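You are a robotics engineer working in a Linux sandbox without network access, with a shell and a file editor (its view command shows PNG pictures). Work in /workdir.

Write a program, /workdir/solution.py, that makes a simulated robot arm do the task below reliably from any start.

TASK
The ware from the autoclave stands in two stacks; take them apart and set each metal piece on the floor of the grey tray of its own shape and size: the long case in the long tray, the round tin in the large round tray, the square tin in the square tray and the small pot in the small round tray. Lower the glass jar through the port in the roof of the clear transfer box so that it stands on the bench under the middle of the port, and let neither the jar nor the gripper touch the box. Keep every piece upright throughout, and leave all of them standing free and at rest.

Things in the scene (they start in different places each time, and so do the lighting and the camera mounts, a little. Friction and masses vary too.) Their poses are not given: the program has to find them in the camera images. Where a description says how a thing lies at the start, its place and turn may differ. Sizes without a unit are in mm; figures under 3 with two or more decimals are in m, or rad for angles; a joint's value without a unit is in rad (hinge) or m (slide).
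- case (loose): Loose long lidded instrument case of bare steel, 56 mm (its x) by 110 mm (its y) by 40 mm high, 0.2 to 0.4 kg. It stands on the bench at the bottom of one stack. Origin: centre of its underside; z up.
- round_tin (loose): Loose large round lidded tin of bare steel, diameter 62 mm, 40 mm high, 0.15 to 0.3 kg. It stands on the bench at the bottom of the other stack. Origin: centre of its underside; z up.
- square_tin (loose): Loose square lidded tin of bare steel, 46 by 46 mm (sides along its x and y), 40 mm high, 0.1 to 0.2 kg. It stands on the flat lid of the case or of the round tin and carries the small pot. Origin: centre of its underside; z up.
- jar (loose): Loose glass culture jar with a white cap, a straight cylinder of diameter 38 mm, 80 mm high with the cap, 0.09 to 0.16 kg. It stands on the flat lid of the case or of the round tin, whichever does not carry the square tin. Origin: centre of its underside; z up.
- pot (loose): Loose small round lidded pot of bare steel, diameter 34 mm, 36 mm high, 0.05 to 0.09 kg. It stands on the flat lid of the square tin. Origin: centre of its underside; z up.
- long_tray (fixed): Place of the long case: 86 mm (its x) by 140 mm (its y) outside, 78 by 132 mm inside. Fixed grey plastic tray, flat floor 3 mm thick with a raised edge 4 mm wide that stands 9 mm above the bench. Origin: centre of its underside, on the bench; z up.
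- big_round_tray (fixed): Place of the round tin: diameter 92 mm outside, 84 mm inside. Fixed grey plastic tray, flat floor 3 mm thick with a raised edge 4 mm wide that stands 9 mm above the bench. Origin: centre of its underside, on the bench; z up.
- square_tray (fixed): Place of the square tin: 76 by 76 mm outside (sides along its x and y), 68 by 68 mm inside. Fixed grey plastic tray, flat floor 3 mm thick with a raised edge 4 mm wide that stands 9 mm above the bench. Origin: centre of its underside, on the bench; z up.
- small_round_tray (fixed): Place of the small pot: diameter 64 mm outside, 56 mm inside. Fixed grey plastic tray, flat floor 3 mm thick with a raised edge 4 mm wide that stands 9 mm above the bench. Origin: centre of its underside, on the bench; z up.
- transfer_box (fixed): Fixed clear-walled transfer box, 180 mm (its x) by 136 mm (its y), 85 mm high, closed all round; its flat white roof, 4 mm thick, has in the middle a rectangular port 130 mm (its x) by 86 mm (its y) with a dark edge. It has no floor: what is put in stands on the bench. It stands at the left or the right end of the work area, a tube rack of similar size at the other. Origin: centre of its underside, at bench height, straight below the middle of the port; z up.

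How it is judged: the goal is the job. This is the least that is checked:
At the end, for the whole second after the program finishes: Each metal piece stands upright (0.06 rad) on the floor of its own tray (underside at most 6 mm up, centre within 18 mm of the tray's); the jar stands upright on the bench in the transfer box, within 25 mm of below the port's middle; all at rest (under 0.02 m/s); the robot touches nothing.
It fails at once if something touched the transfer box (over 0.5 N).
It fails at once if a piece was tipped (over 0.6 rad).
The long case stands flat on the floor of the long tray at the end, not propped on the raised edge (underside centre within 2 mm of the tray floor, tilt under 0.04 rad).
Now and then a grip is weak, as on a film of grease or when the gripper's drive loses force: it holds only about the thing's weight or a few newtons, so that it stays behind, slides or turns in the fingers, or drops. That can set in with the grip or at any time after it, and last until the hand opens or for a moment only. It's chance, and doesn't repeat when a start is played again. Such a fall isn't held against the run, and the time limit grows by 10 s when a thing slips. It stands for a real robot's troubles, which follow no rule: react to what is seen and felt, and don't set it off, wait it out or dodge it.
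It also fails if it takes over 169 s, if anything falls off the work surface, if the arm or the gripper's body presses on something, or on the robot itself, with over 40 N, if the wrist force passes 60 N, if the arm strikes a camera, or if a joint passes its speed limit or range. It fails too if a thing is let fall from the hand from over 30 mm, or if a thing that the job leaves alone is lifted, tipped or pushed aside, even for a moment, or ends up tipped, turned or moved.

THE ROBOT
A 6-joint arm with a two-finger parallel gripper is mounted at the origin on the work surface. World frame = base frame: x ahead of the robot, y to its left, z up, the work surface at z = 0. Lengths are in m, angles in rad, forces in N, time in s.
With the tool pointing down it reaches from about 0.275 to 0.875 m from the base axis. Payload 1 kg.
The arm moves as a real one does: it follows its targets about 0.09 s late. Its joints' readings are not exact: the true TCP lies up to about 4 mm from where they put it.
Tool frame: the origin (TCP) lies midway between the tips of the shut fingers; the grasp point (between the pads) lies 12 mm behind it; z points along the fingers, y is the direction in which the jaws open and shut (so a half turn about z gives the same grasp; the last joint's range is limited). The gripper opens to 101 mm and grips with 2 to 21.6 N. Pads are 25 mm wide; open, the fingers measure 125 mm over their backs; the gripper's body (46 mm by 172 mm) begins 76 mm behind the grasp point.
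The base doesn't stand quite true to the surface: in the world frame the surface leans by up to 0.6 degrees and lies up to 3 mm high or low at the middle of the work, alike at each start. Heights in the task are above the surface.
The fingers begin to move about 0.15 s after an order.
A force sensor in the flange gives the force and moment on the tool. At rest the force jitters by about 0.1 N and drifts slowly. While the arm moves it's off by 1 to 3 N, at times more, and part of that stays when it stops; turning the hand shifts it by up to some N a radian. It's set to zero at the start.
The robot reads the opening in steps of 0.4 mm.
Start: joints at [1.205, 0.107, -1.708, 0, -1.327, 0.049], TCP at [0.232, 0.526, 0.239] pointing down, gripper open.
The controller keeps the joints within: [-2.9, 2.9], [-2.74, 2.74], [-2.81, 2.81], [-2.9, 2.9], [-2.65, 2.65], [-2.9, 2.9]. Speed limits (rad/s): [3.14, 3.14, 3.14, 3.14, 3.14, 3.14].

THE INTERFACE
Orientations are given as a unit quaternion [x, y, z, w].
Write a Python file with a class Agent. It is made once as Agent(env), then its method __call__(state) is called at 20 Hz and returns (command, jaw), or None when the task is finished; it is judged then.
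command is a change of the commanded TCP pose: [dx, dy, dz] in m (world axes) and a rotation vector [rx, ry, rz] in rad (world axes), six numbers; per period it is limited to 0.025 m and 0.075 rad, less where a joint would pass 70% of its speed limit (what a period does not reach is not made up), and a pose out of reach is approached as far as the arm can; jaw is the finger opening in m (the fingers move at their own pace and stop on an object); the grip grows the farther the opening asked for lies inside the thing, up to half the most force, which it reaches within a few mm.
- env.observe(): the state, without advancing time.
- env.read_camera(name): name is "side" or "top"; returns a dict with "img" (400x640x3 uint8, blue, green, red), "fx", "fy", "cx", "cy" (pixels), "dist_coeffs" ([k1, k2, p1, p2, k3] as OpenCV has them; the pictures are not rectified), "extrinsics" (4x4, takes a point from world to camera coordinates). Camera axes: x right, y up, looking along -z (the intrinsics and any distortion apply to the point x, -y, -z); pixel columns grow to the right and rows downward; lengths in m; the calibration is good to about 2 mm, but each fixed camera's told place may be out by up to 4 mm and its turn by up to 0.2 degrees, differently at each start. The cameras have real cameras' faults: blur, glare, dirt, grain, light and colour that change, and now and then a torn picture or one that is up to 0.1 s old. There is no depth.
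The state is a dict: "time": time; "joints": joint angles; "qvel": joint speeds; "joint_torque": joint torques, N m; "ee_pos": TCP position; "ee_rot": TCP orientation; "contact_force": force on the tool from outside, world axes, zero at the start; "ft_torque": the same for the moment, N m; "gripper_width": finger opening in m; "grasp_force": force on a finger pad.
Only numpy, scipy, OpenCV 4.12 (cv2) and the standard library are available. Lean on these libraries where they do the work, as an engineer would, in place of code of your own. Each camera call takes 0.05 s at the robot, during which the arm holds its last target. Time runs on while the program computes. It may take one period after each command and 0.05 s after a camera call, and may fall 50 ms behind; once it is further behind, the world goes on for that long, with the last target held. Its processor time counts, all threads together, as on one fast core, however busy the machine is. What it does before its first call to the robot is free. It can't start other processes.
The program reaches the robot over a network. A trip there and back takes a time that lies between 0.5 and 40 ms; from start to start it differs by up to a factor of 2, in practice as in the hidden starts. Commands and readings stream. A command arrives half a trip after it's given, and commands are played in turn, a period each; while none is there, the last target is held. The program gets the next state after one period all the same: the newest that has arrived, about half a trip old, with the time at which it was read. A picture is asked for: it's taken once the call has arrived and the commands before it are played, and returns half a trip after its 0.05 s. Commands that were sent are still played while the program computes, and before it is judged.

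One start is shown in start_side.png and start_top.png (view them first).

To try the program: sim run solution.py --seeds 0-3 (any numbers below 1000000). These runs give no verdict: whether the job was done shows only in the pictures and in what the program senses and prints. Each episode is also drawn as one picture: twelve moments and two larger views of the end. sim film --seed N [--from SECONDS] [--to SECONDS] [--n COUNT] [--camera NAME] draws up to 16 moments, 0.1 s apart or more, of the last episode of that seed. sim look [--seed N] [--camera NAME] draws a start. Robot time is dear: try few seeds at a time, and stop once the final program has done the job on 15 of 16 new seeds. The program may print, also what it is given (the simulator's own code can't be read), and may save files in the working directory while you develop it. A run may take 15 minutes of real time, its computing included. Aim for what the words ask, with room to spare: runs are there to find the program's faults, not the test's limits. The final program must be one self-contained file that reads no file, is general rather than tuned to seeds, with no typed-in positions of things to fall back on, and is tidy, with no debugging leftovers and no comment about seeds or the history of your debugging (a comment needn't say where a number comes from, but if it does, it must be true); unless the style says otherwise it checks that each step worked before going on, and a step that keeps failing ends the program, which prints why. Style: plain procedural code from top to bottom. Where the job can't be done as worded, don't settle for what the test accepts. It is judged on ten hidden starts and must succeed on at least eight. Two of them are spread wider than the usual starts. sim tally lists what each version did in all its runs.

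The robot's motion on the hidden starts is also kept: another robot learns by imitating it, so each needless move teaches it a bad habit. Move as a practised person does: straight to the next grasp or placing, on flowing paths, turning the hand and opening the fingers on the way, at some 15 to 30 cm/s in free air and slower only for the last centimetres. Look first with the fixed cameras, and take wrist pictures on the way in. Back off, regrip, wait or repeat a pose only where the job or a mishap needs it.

View /workdir/start_side.png

View /workdir/start_top.png

```bash
cd /workdir; ls -la; sim --help; sim run --help; sim look --help; sim film --help; nproc; python3 -V
```

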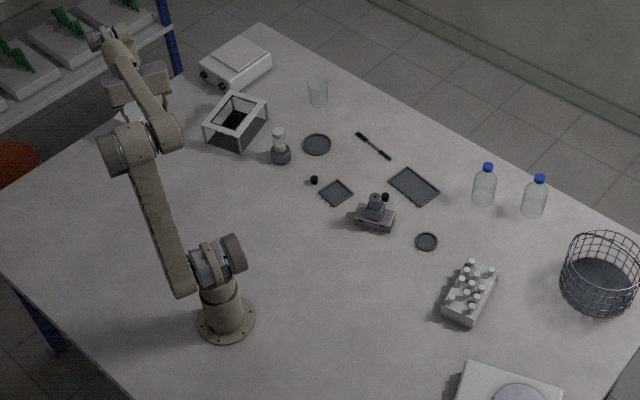

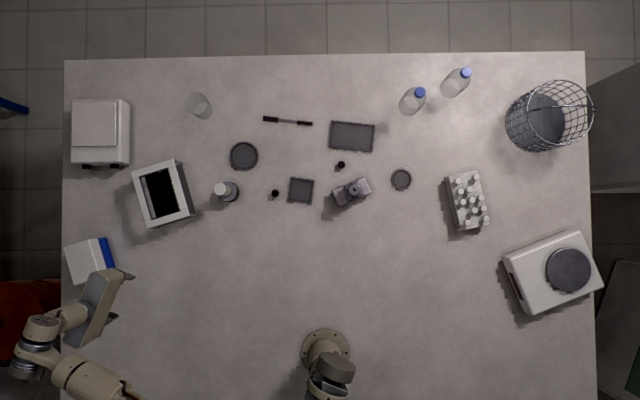

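```text
total 684
drwxr-xr-x  3 agent agent   4096 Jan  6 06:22 .
drwxr-xr-x 23 root  root    4096 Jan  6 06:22 ..
drwxr-xr-x  2 agent agent   4096 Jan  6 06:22 pics
-rw-r--r--  1 agent agent 399458 Jan  1  1970 start_side.png
-rw-r--r--  1 agent agent 286171 Jan  1  1970 start_top.png
usage: sim [-h] {run,look,film,tally} ...

positional arguments:
  {run,look,film,tally}

options:
  -h, --help            show this help message and exit
usage: sim run [-h] [--seeds SEEDS] [--film] program

positional arguments:
  program

options:
  -h, --help     show this help message and exit
  --seeds SEEDS
  --film
usage: sim look [-h] [--seed SEED] [--camera CAMERA]

options:
  -h, --help       show this help message and exit
  --seed SEED
  --camera CAMERA
usage: sim film [-h] [--seed SEED] [--from START] [--to STOP] [--n N]
                [--camera CAMERA]

options:
  -h, --help       show this help message and exit
  --seed SEED
  --from START
  --to STOP
  --n N
  --camera CAMERA
4
Python 3.13.15
```

```bash
cd /workdir; python3 -c "
import cv2
a=cv2.imread('start_top.png');b=cv2.imread('start_side.png')
cv2.imwrite('z1.png',cv2.resize(a[90:250,120:500],None,fx=4,fy=4,interpolation=cv2.INTER_CUBIC))
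cv2.imwrite('z2.png',cv2.resize(b[70:270,180:500],None,fx=4.5,fy=4.5,interpolation=cv2.INTER_CUBIC))
"; sim look --seed 1; sim look --seed 2 --camera top; ls pics; sim tally; pip list 2>/dev/null
```

View /workdir/z1.png

View /workdir/z2.png

```text
picture: /workdir/pics/look_1.png
picture: /workdir/pics/look_2.png
look_1.png
look_2.png
no runs yet
```

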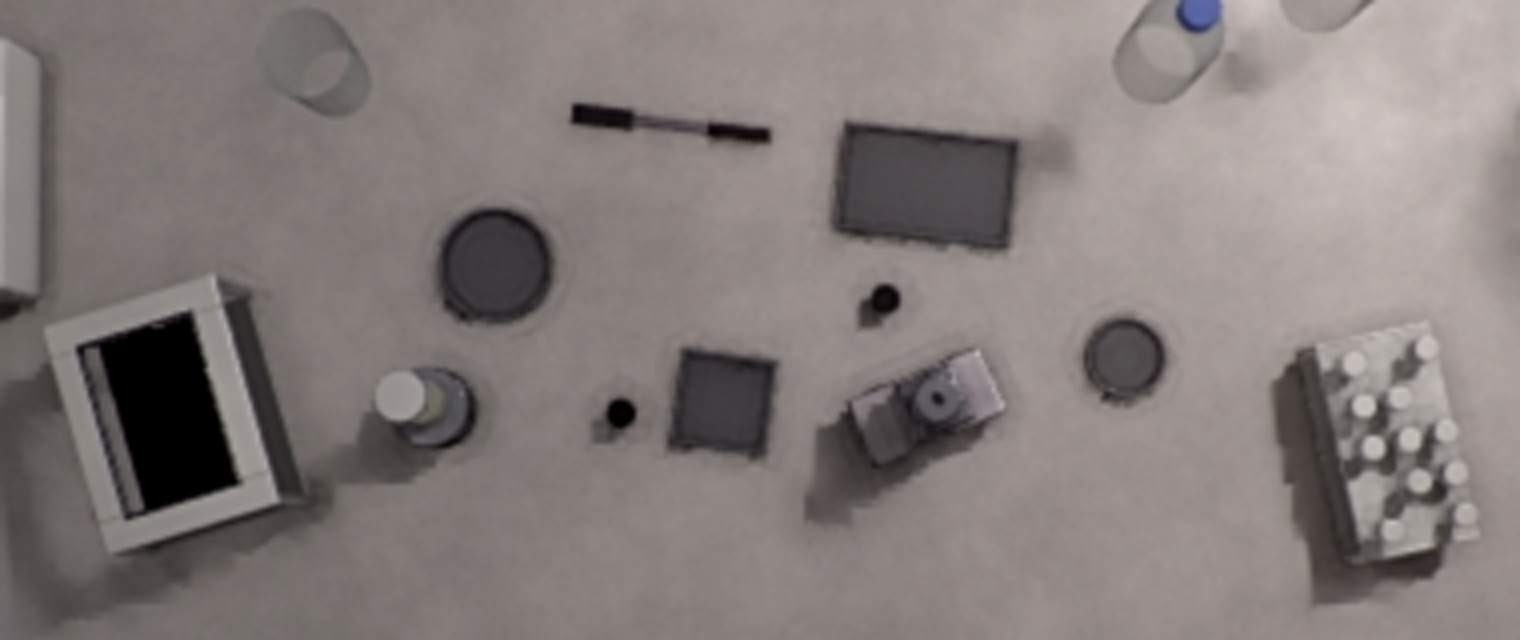

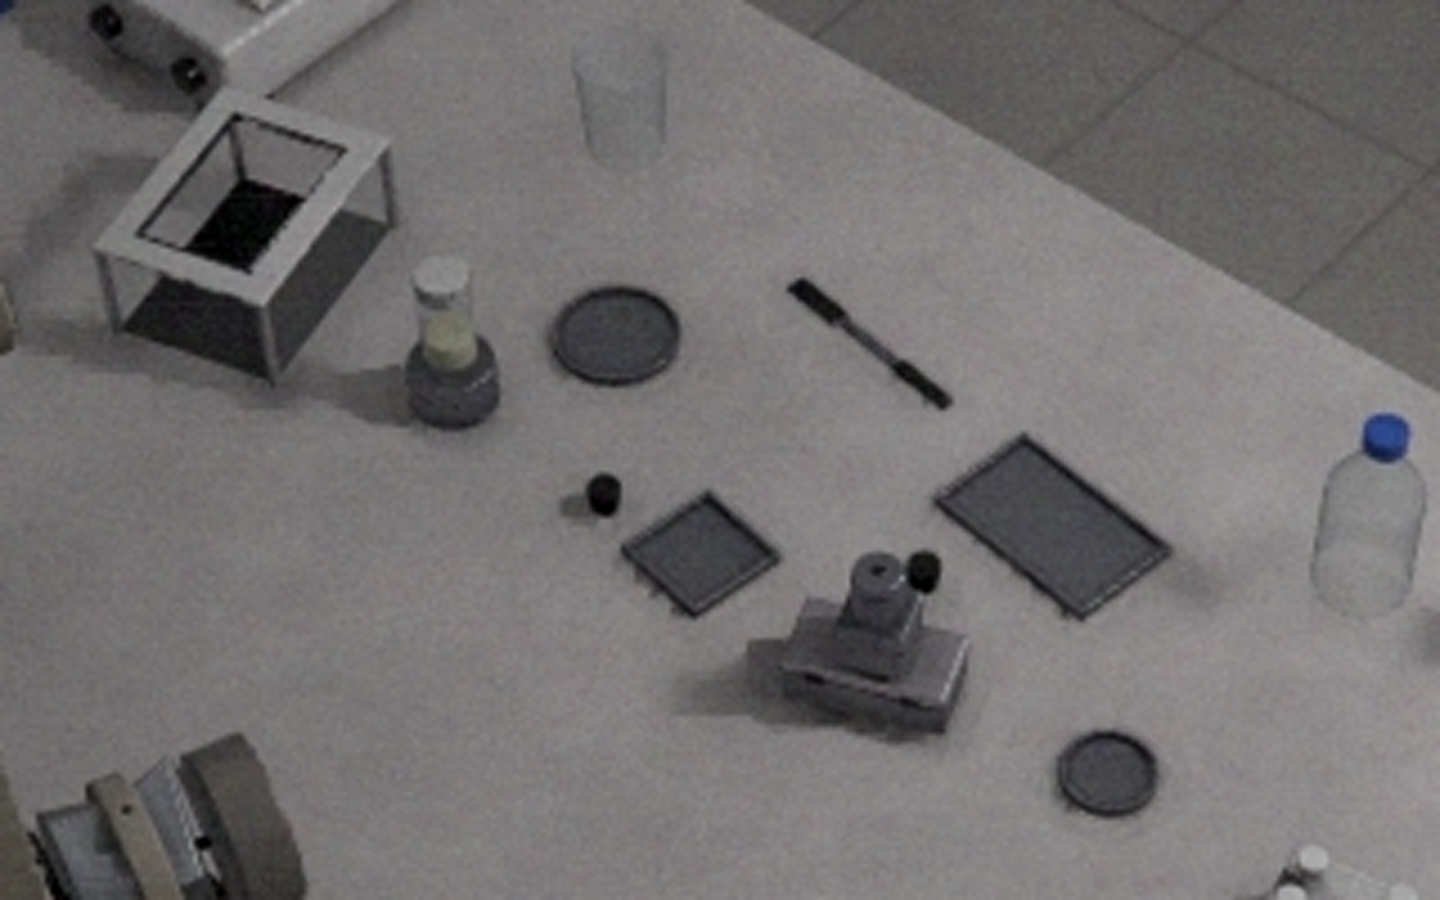

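View /workdir/pics/look_1.png

View /workdir/pics/look_2.png

```bash
cd /workdir; mkdir -p data; cat > cap.py <<'E'
import numpy as np, pickle, time, os
class Agent:
    def __init__(s, env):
        s.env=env
    def __call__(s, st):
        d={'state':st,'top':[],'side':[]}
        for i in range(4):
            for n in ('top','side'):
                d[n].append(s.env.read_camera(n))
        print(s.env.observe())
        print({k:v for k,v in d['top'][0].items() if k!='img'})
        print({k:v for k,v in d['side'][0].items() if k!='img'})
        n=len(os.listdir('data'))
        pickle.dump(d,open('data/c%03d.pkl'%n,'wb'))
        print('saved',n)
        return None
E
time sim run cap.py --seeds 0-1; ls data pics
```

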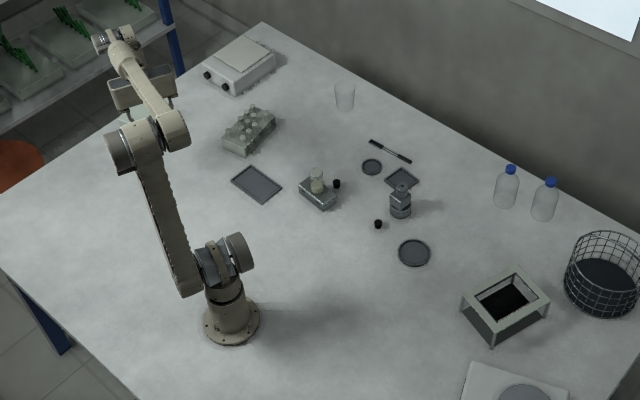

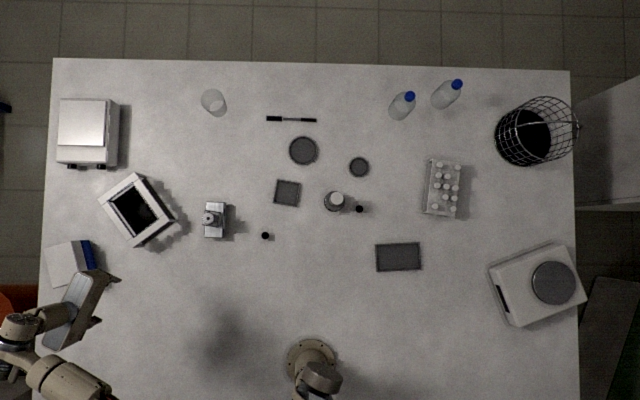

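```text
seed 0: ran (1.87 s)
  peaks (forces smoothed over 0.04 s; joint_speed as a share of its limit): {'wrist_N': 0.34, 'joint_speed': 0.0}
  printed:
    {'time': 0.5583, 'joints': array([ 1.20495622,  0.10677278, -1.72233715,  0.00272822, -1.32686489,
            0.04899861]), 'qvel': array([ 8.51636637e-04, -1.16102250e-03,  4.77791347e-05, -1.47727636e-04,
           -2.20630229e-03,  1.18980826e-04]), 'joint_torque': array([  0.13742156, -17.16914424,  13.59527342,  -0.55771095,
            -0.11411137,   0.02449081]), 'ee_pos': array([0.22873032, 0.52056505, 0.23063725]), 'ee_rot': array([ 0.83773136,  0.54603362, -0.00659853,  0.00314895]), 'contact_force': array([-0.73765881, -0.52138636, -0.314778  ]), 'ft_torque': array([-0.01959093,  0.01166234,  0.0082411 ]), 'grasp_force': 0.0, 'gripper_width': 0.100875}
    {'fx': 393.66, 'fy': 392.64, 'cx': 311.07, 'cy': 201.75, 'dist_coeffs': array([-0.05142,  0.05377, -0.00019,  0.00067, -0.01749]), 'extrinsics': array([[-0.00593373, -0.99997981, -0.00227382,  0.00963285],
           [ 0.99728185, -0.00608469,  0.07342944, -0.50013102],
           [-0.07344179, -0.00183192,  0.99729782, -1.17607324],
           [ 0.        ,  0.        ,  0.        ,  1.        ]])}
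    {'fx': 760.6, 'fy': 760.6, 'cx': 347.9, 'cy': 188.9, 'dist_coeffs': array([0.0874, 0.    , 0.    , 0.    , 0.    ]), 'extrinsics': array([[ 0.67792021, -0.73509987,  0.00723684, -0.33101338],
           [ 0.55336531,  0.51675304,  0.65326345, -0.32492624],
           [-0.48395353, -0.43885588,  0.75709609, -2.00888754],
           [ 0.        ,  0.        ,  0.        ,  1.        ]])}
    saved 0
seed 1: ran (1.87 s)
  peaks (forces smoothed over 0.04 s; joint_speed as a share of its limit): {'wrist_N': 0.34, 'joint_speed': 0.0}
  printed:
    {'time': 0.5583, 'joints': array([ 1.20495477,  0.10677186, -1.72233751,  0.00272587, -1.32686464,
            0.04900083]), 'qvel': array([ 1.02833462e-03, -4.96120970e-04, -4.68397038e-04,  8.53278170e-04,
           -1.32215959e-03, -1.39380917e-05]), 'joint_torque': array([  0.10878761, -17.17003329,  13.5373784 ,  -0.66381952,
            -0.03724396,  -0.12428344]), 'ee_pos': array([0.2287317 , 0.52056444, 0.23063767]), 'ee_rot': array([ 0.83773221,  0.54603233, -0.00659754,  0.00314964]), 'contact_force': array([-0.22211854,  0.49659821,  0.10131637]), 'ft_torque': array([-0.00991564,  0.01336477,  0.0162913 ]), 'grasp_force': 0.0, 'gripper_width': 0.100875}
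    {'fx': 393.66, 'fy': 392.64, 'cx': 311.07, 'cy': 201.75, 'dist_coeffs': array([-0.05142,  0.05377, -0.00019,  0.00067, -0.01749]), 'extrinsics': array([[-0.02019559, -0.99978024, -0.00562247,  0.02909841],
           [ 0.99632989, -0.02059312,  0.08308228, -0.49790613],
           [-0.08317981, -0.00392394,  0.99652683, -1.19485568],
           [ 0.        ,  0.        ,  0.        ,  1.        ]])}
    {'fx': 760.6, 'fy': 760.6, 'cx': 347.9, 'cy': 188.9, 'dist_coeffs': array([0.0874, 0.    , 0.    , 0.    , 0.    ]), 'extrinsics': array([[ 0.65649862, -0.75415194, -0.01626091, -0.30910549],
           [ 0.5807378 ,  0.49154708,  0.6489415 , -0.34201856],
           [-0.48140749, -0.43547253,  0.76066452, -2.01520573],
           [ 0.        ,  0.        ,  0.        ,  1.        ]])}
    saved 1
2 run
data:
c000.pkl
c001.pkl

pics:
look_1.png
look_2.png

real	0m11.079s
user	0m0.057s
sys	0m0.012s
```

```bash
cd /workdir; sed -i '/print(s.env.observe/d;/print({k/d' cap.py; time sim run cap.py --seeds 2-23 | grep -E "seed|saved" | paste - - ; cat > view.py <<'E'
import pickle,cv2,numpy as np,sys
def proj(c,P):
    P=np.asarray(P,float).reshape(-1,3)
    E=c['extrinsics'];q=(P@E[:3,:3].T+E[:3,3])*[1,-1,-1]
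    K=np.array([[c['fx'],0,c['cx']],[0,c['fy'],c['cy']],[0,0,1]])
    return cv2.projectPoints(q,np.zeros(3),np.zeros(3),K,np.array(c['dist_coeffs'],float))[0].reshape(-1,2)
def ortho(c,img,z=0,res=0.002,x=(0.15,0.85),y=(-0.65,0.65)):
    X,Y=np.meshgrid(np.arange(x[1],x[0],-res),np.arange(y[1],y[0],-res),indexing='ij')
    uv=proj(c,np.stack([X,Y,X*0+z],-1)).reshape(*X.shape,2).astype(np.float32)
    return cv2.remap(img,uv[...,0],uv[...,1],cv2.INTER_CUBIC)
if __name__=='__main__':
    for k in range(2):
        ims=[]
        for i in range(12*k,12*k+12):
            d=pickle.load(open('data/c%03d.pkl'%i,'rb'))
            im=np.mean([c['img'] for c in d['top']],0).astype(np.uint8)
            o=ortho(d['top'][0],im); cv2.putText(o,str(i),(5,20),0,.7,(0,0,255),2); ims.append(o)
        cv2.imwrite('z%d.png'%(k+1),np.vstack([np.hstack(ims[j*3:j*3+3]) for j in range(4)]))
E
python3 view.py
```

View /workdir/z1.png

View /workdir/z2.png

```text
seed 2: ran (1.92 s)	    saved 2
seed 3: ran (1.83 s)	    saved 3
seed 4: ran (1.87 s)	    saved 5
seed 5: ran (1.89 s)	    saved 4
seed 6: ran (1.82 s)	    saved 6
seed 7: ran (1.82 s)	    saved 7
seed 8: ran (1.84 s)	    saved 8
seed 9: ran (1.85 s)	    saved 9
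seed 10: ran (1.88 s)	    saved 10
seed 11: ran (1.84 s)	    saved 11
seed 12: ran (1.83 s)	    saved 12
seed 13: ran (1.87 s)	    saved 13
seed 14: ran (1.88 s)	    saved 14
seed 15: ran (1.88 s)	    saved 15
seed 16: ran (1.82 s)	    saved 16
seed 17: ran (1.9 s)	    saved 17
seed 18: ran (1.87 s)	    saved 18
seed 19: ran (1.83 s)	    saved 19
seed 20: ran (1.86 s)	    saved 20
seed 21: ran (1.89 s)	    saved 21
seed 22: ran (1.9 s)	    saved 23
seed 23: ran (1.86 s)	    saved 22

real	1m13.033s
user	0m0.071s
sys	0m0.024s
```

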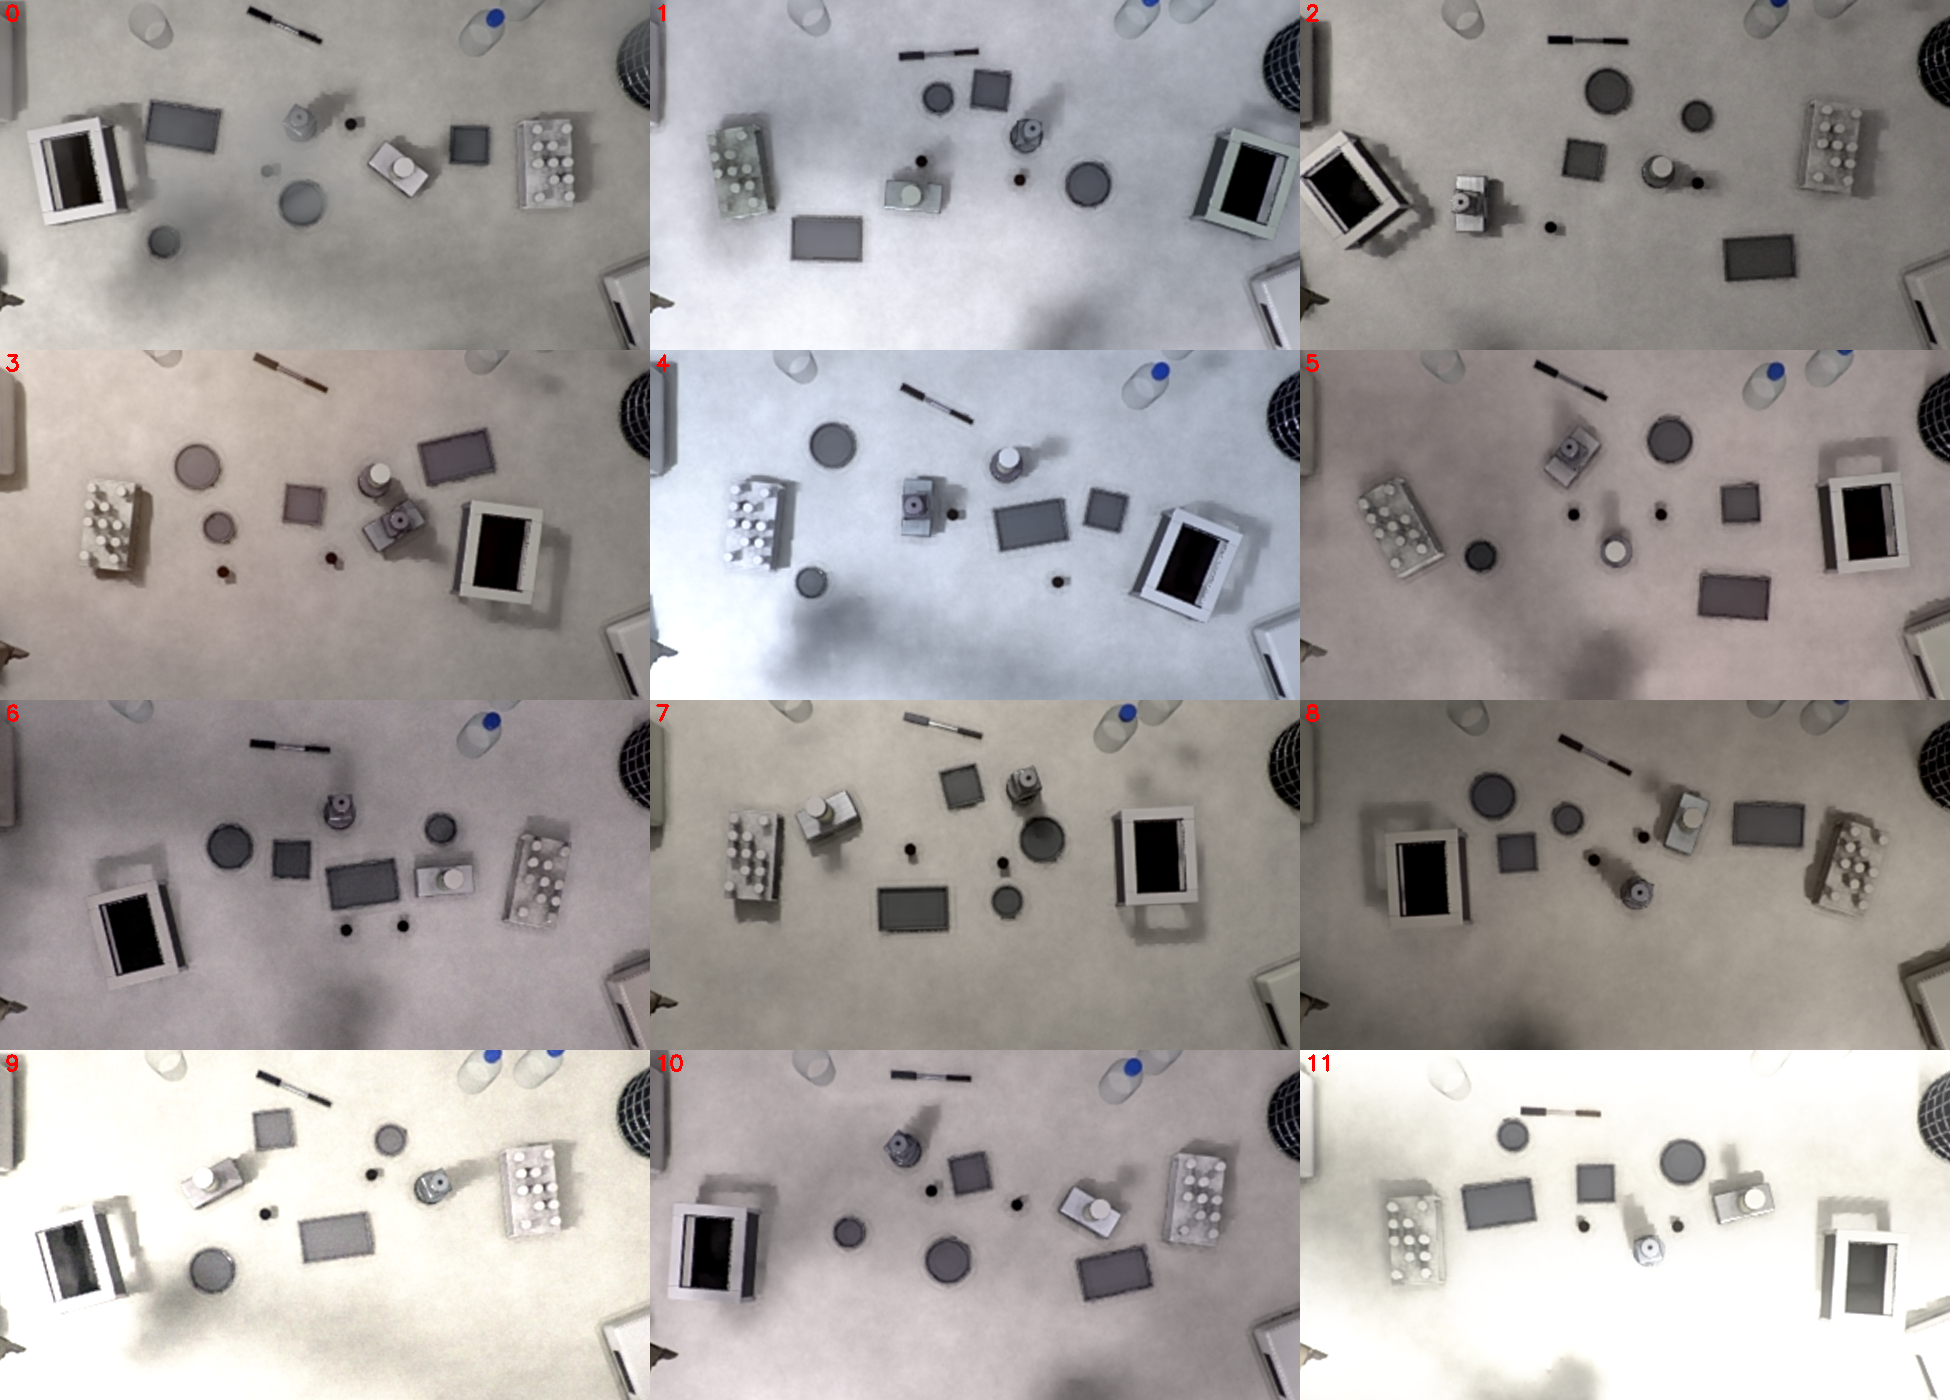

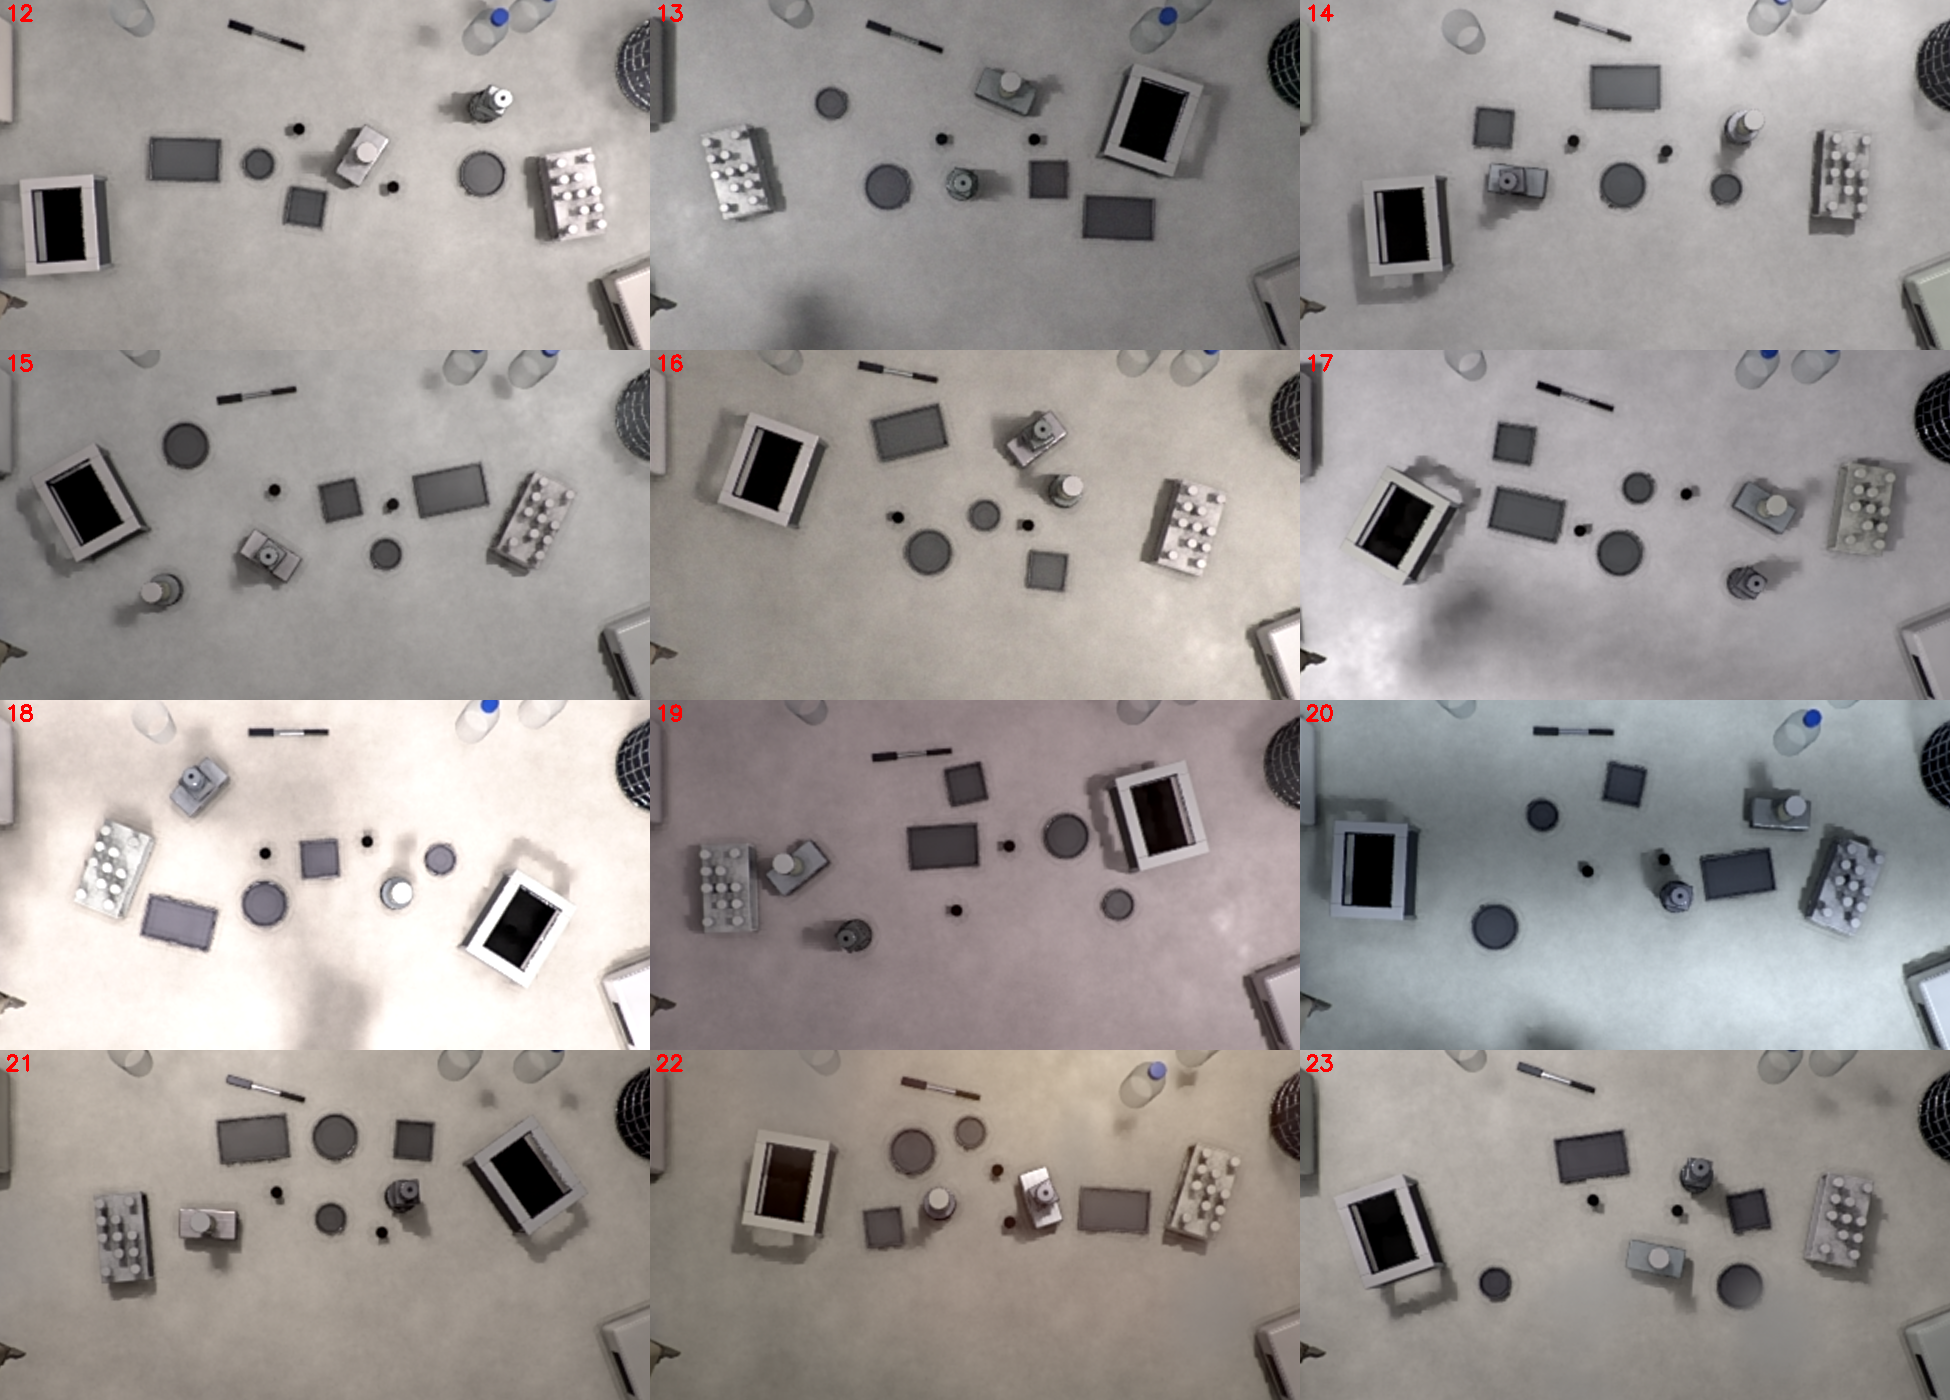

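```bash
cd /workdir; cat > v2.py <<'E'
from view import *
for k in range(2):
    ims=[]
    for i in range(12*k,12*k+12):
        d=pickle.load(open('data/c%03d.pkl'%i,'rb'))
        im=np.mean([c['img'] for c in d['side']],0).astype(np.uint8)
        o=cv2.resize(im[70:350,180:580],None,fx=1.6,fy=1.6,interpolation=cv2.INTER_CUBIC); cv2.putText(o,str(i),(5,20),0,.7,(0,0,255),2); ims.append(o)
    cv2.imwrite('z%d.png'%(k+1),np.vstack([np.hstack(ims[j*3:j*3+3]) for j in range(4)]))
for i in range(24):
    d=pickle.load(open('data/c%03d.pkl'%i,'rb'))
    for n in ('top','side'):
        a=np.array([c['img'] for c in d[n]],float).mean(-1)
        print(i,n,a.mean((1,2)).round(1),np.abs(a-np.median(a,0)).mean((1,2)).round(2),[round(x,2) for x in cv2.phaseCorrelate(a[0],a[3])[0]],end=' | ')
    print()
E
python3 v2.py
```

View /workdir/z1.png

View /workdir/z2.png

```text
0 top [128.  127.7 127.9 128. ] [0.24 0.31 0.26 0.24] [0.01, 0.02] | 0 side [165.1 165.1 165.1 165.1] [0.21 0.22 0.23 0.21] [0.0, -0.0] | 
1 top [144.3 144.3 147.3 144.3] [0.28 0.28 2.91 0.28] [0.01, 0.01] | 1 side [112.3 112.4 112.5 112.5] [2.21 2.   1.98 2.19] [0.01, -0.0] | 
2 top [102.7 101.7 101.8 103.3] [3.03 2.51 2.53 3.12] [-0.01, 0.01] | 2 side [158. 158. 158. 158.] [0.33 0.39 0.27 0.26] [0.0, 0.0] | 
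3 top [120.  121.3 121.9 120.1] [0.93 0.67 1.17 0.87] [0.0, 0.01] | 3 side [73.6 73.6 73.6 73.6] [0.39 0.4  0.39 0.39] [-0.0, -0.01] | 
4 top [152.1 152.1 152.1 152. ] [0.23 0.22 0.27 0.25] [0.01, 0.0] | 4 side [205.  204.9 204.9 204.9] [0.59 0.59 0.56 0.57] [-0.01, -0.0] | 
5 top [108.2 107.3 105.9 107.2] [4.58 3.92 4.16 4.38] [0.0, 0.02] | 5 side [61.3 61.3 61.4 61.4] [1.83 1.73 1.72 1.82] [0.01, -0.0] | 
6 top [106.1 106.6 107.4 108.8] [3.1  2.1  2.07 3.37] [0.0, -0.0] | 6 side [182.  182.1 181.1 180.1] [4.47 1.76 1.75 4.5 ] [0.01, 0.01] | 
7 top [117.2 117.3 117.3 117.3] [0.53 0.28 0.27 0.51] [0.01, 0.01] | 7 side [185.  185.1 185.  185.1] [1.44 0.61 0.61 1.43] [-0.0, 0.0] | 
8 top [90.8 91.6 91.8 94.3] [4.05 1.48 1.57 4.31] [-0.0, 0.0] | 8 side [162.2 162.2 162.2 162.2] [0.34 0.34 0.33 0.33] [-0.0, -0.0] | 
9 top [190.4 191.5 191.6 190.3] [2.55 2.55 2.57 2.57] [-0.0, 0.01] | 9 side [151.9 151.9 151.9 151.9] [0.79 0.37 0.35 0.78] [-0.0, 0.0] | 
10 top [134.8 134.8 134.8 135.7] [0.57 0.57 0.61 0.87] [0.0, 0.01] | 10 side [70.5 70.7 70.7 70.6] [7.04 1.91 1.25 2.36] [-0.01, -0.0] | 
11 top [195.7 197.5 199.8 205. ] [ 9.97  3.94  4.07 10.89] [0.01, -0.01] | 11 side [134.9 135.3 135.8 136.2] [12.86  4.87  4.87 12.67] [0.01, -0.0] | 
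12 top [134.8 135.6 134.8 134.8] [0.6  0.84 0.61 0.61] [0.0, 0.0] | 12 side [108.5 108.7 108.7 108.6] [5.47 2.11 2.1  5.51] [-0.01, -0.01] | 
13 top [100.7 101.7 101.8 101.6] [1.8  1.66 1.71 1.67] [-0.0, 0.01] | 13 side [61.4 61.4 61.4 61.4] [0.33 0.32 0.33 0.33] [-0.0, -0.0] | 
14 top [130.4 127.4 128.4 131.1] [14.58 13.   12.92 14.58] [-0.0, 0.01] | 14 side [198.9 199.3 199.2 199.1] [1.35 0.62 0.57 0.69] [-0.0, 0.0] | 
15 top [116.4 115.9 116.4 115.6] [0.49 0.43 0.51 0.57] [-0.0, 0.0] | 15 side [127.2 127.4 127.4 127.4] [3.14 0.87 0.59 1.06] [0.0, -0.0] | 
16 top [130.9 130.9 130.6 130.9] [1.69 1.69 1.69 1.68] [0.01, -0.0] | 16 side [175.6 175.6 175.6 175.6] [0.55 0.55 0.55 0.55] [-0.0, -0.0] | 
17 top [126.  127.9 127.1 125.8] [4.61 3.27 3.18 4.68] [0.01, 0.0] | 17 side [154.4 154.4 154.4 154.5] [2.61 2.37 2.37 2.56] [0.02, -0.01] | 
18 top [189.9 189.9 189.9 189.9] [0.49 0.49 0.51 0.5 ] [-0.0, 0.0] | 18 side [214.1 214.1 214.1 214.1] [0.49 0.5  0.48 0.49] [-0.0, -0.0] | 
19 top [104.8 105.  105.6 104.5] [0.25 0.23 0.68 0.47] [0.01, 0.0] | 19 side [148.2 148.2 148.2 148.2] [0.24 0.23 0.22 0.23] [0.01, 0.0] | 
20 top [111.  113.1 114.6 118.5] [14.81  5.78  5.76 15.74] [-0.01, -0.02] | 20 side [74.5 74.5 74.5 74.5] [0.27 0.28 0.28 0.27] [0.0, 0.0] | 
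21 top [106.8 107.3 107.7 107.8] [1.04 0.9  0.87 0.97] [0.0, 0.0] | 21 side [142.4 142.3 142.4 142.4] [2.49 2.46 2.46 2.46] [-0.0, 0.0] | 
22 top [106.7 104.4 106.4 105.9] [0.6  1.71 0.36 0.28] [0.0, 0.01] | 22 side [169.5 169.5 169.3 168.8] [1.08 0.81 0.9  2.45] [0.0, -0.01] | 
23 top [112.9 121.5 121.7 113. ] [18.5  12.8  13.12 17.87] [-0.0, 0.0] | 23 side [139.8 139.8 139.8 139.8] [0.93 0.68 0.68 0.91] [-0.0, 0.0] |
```

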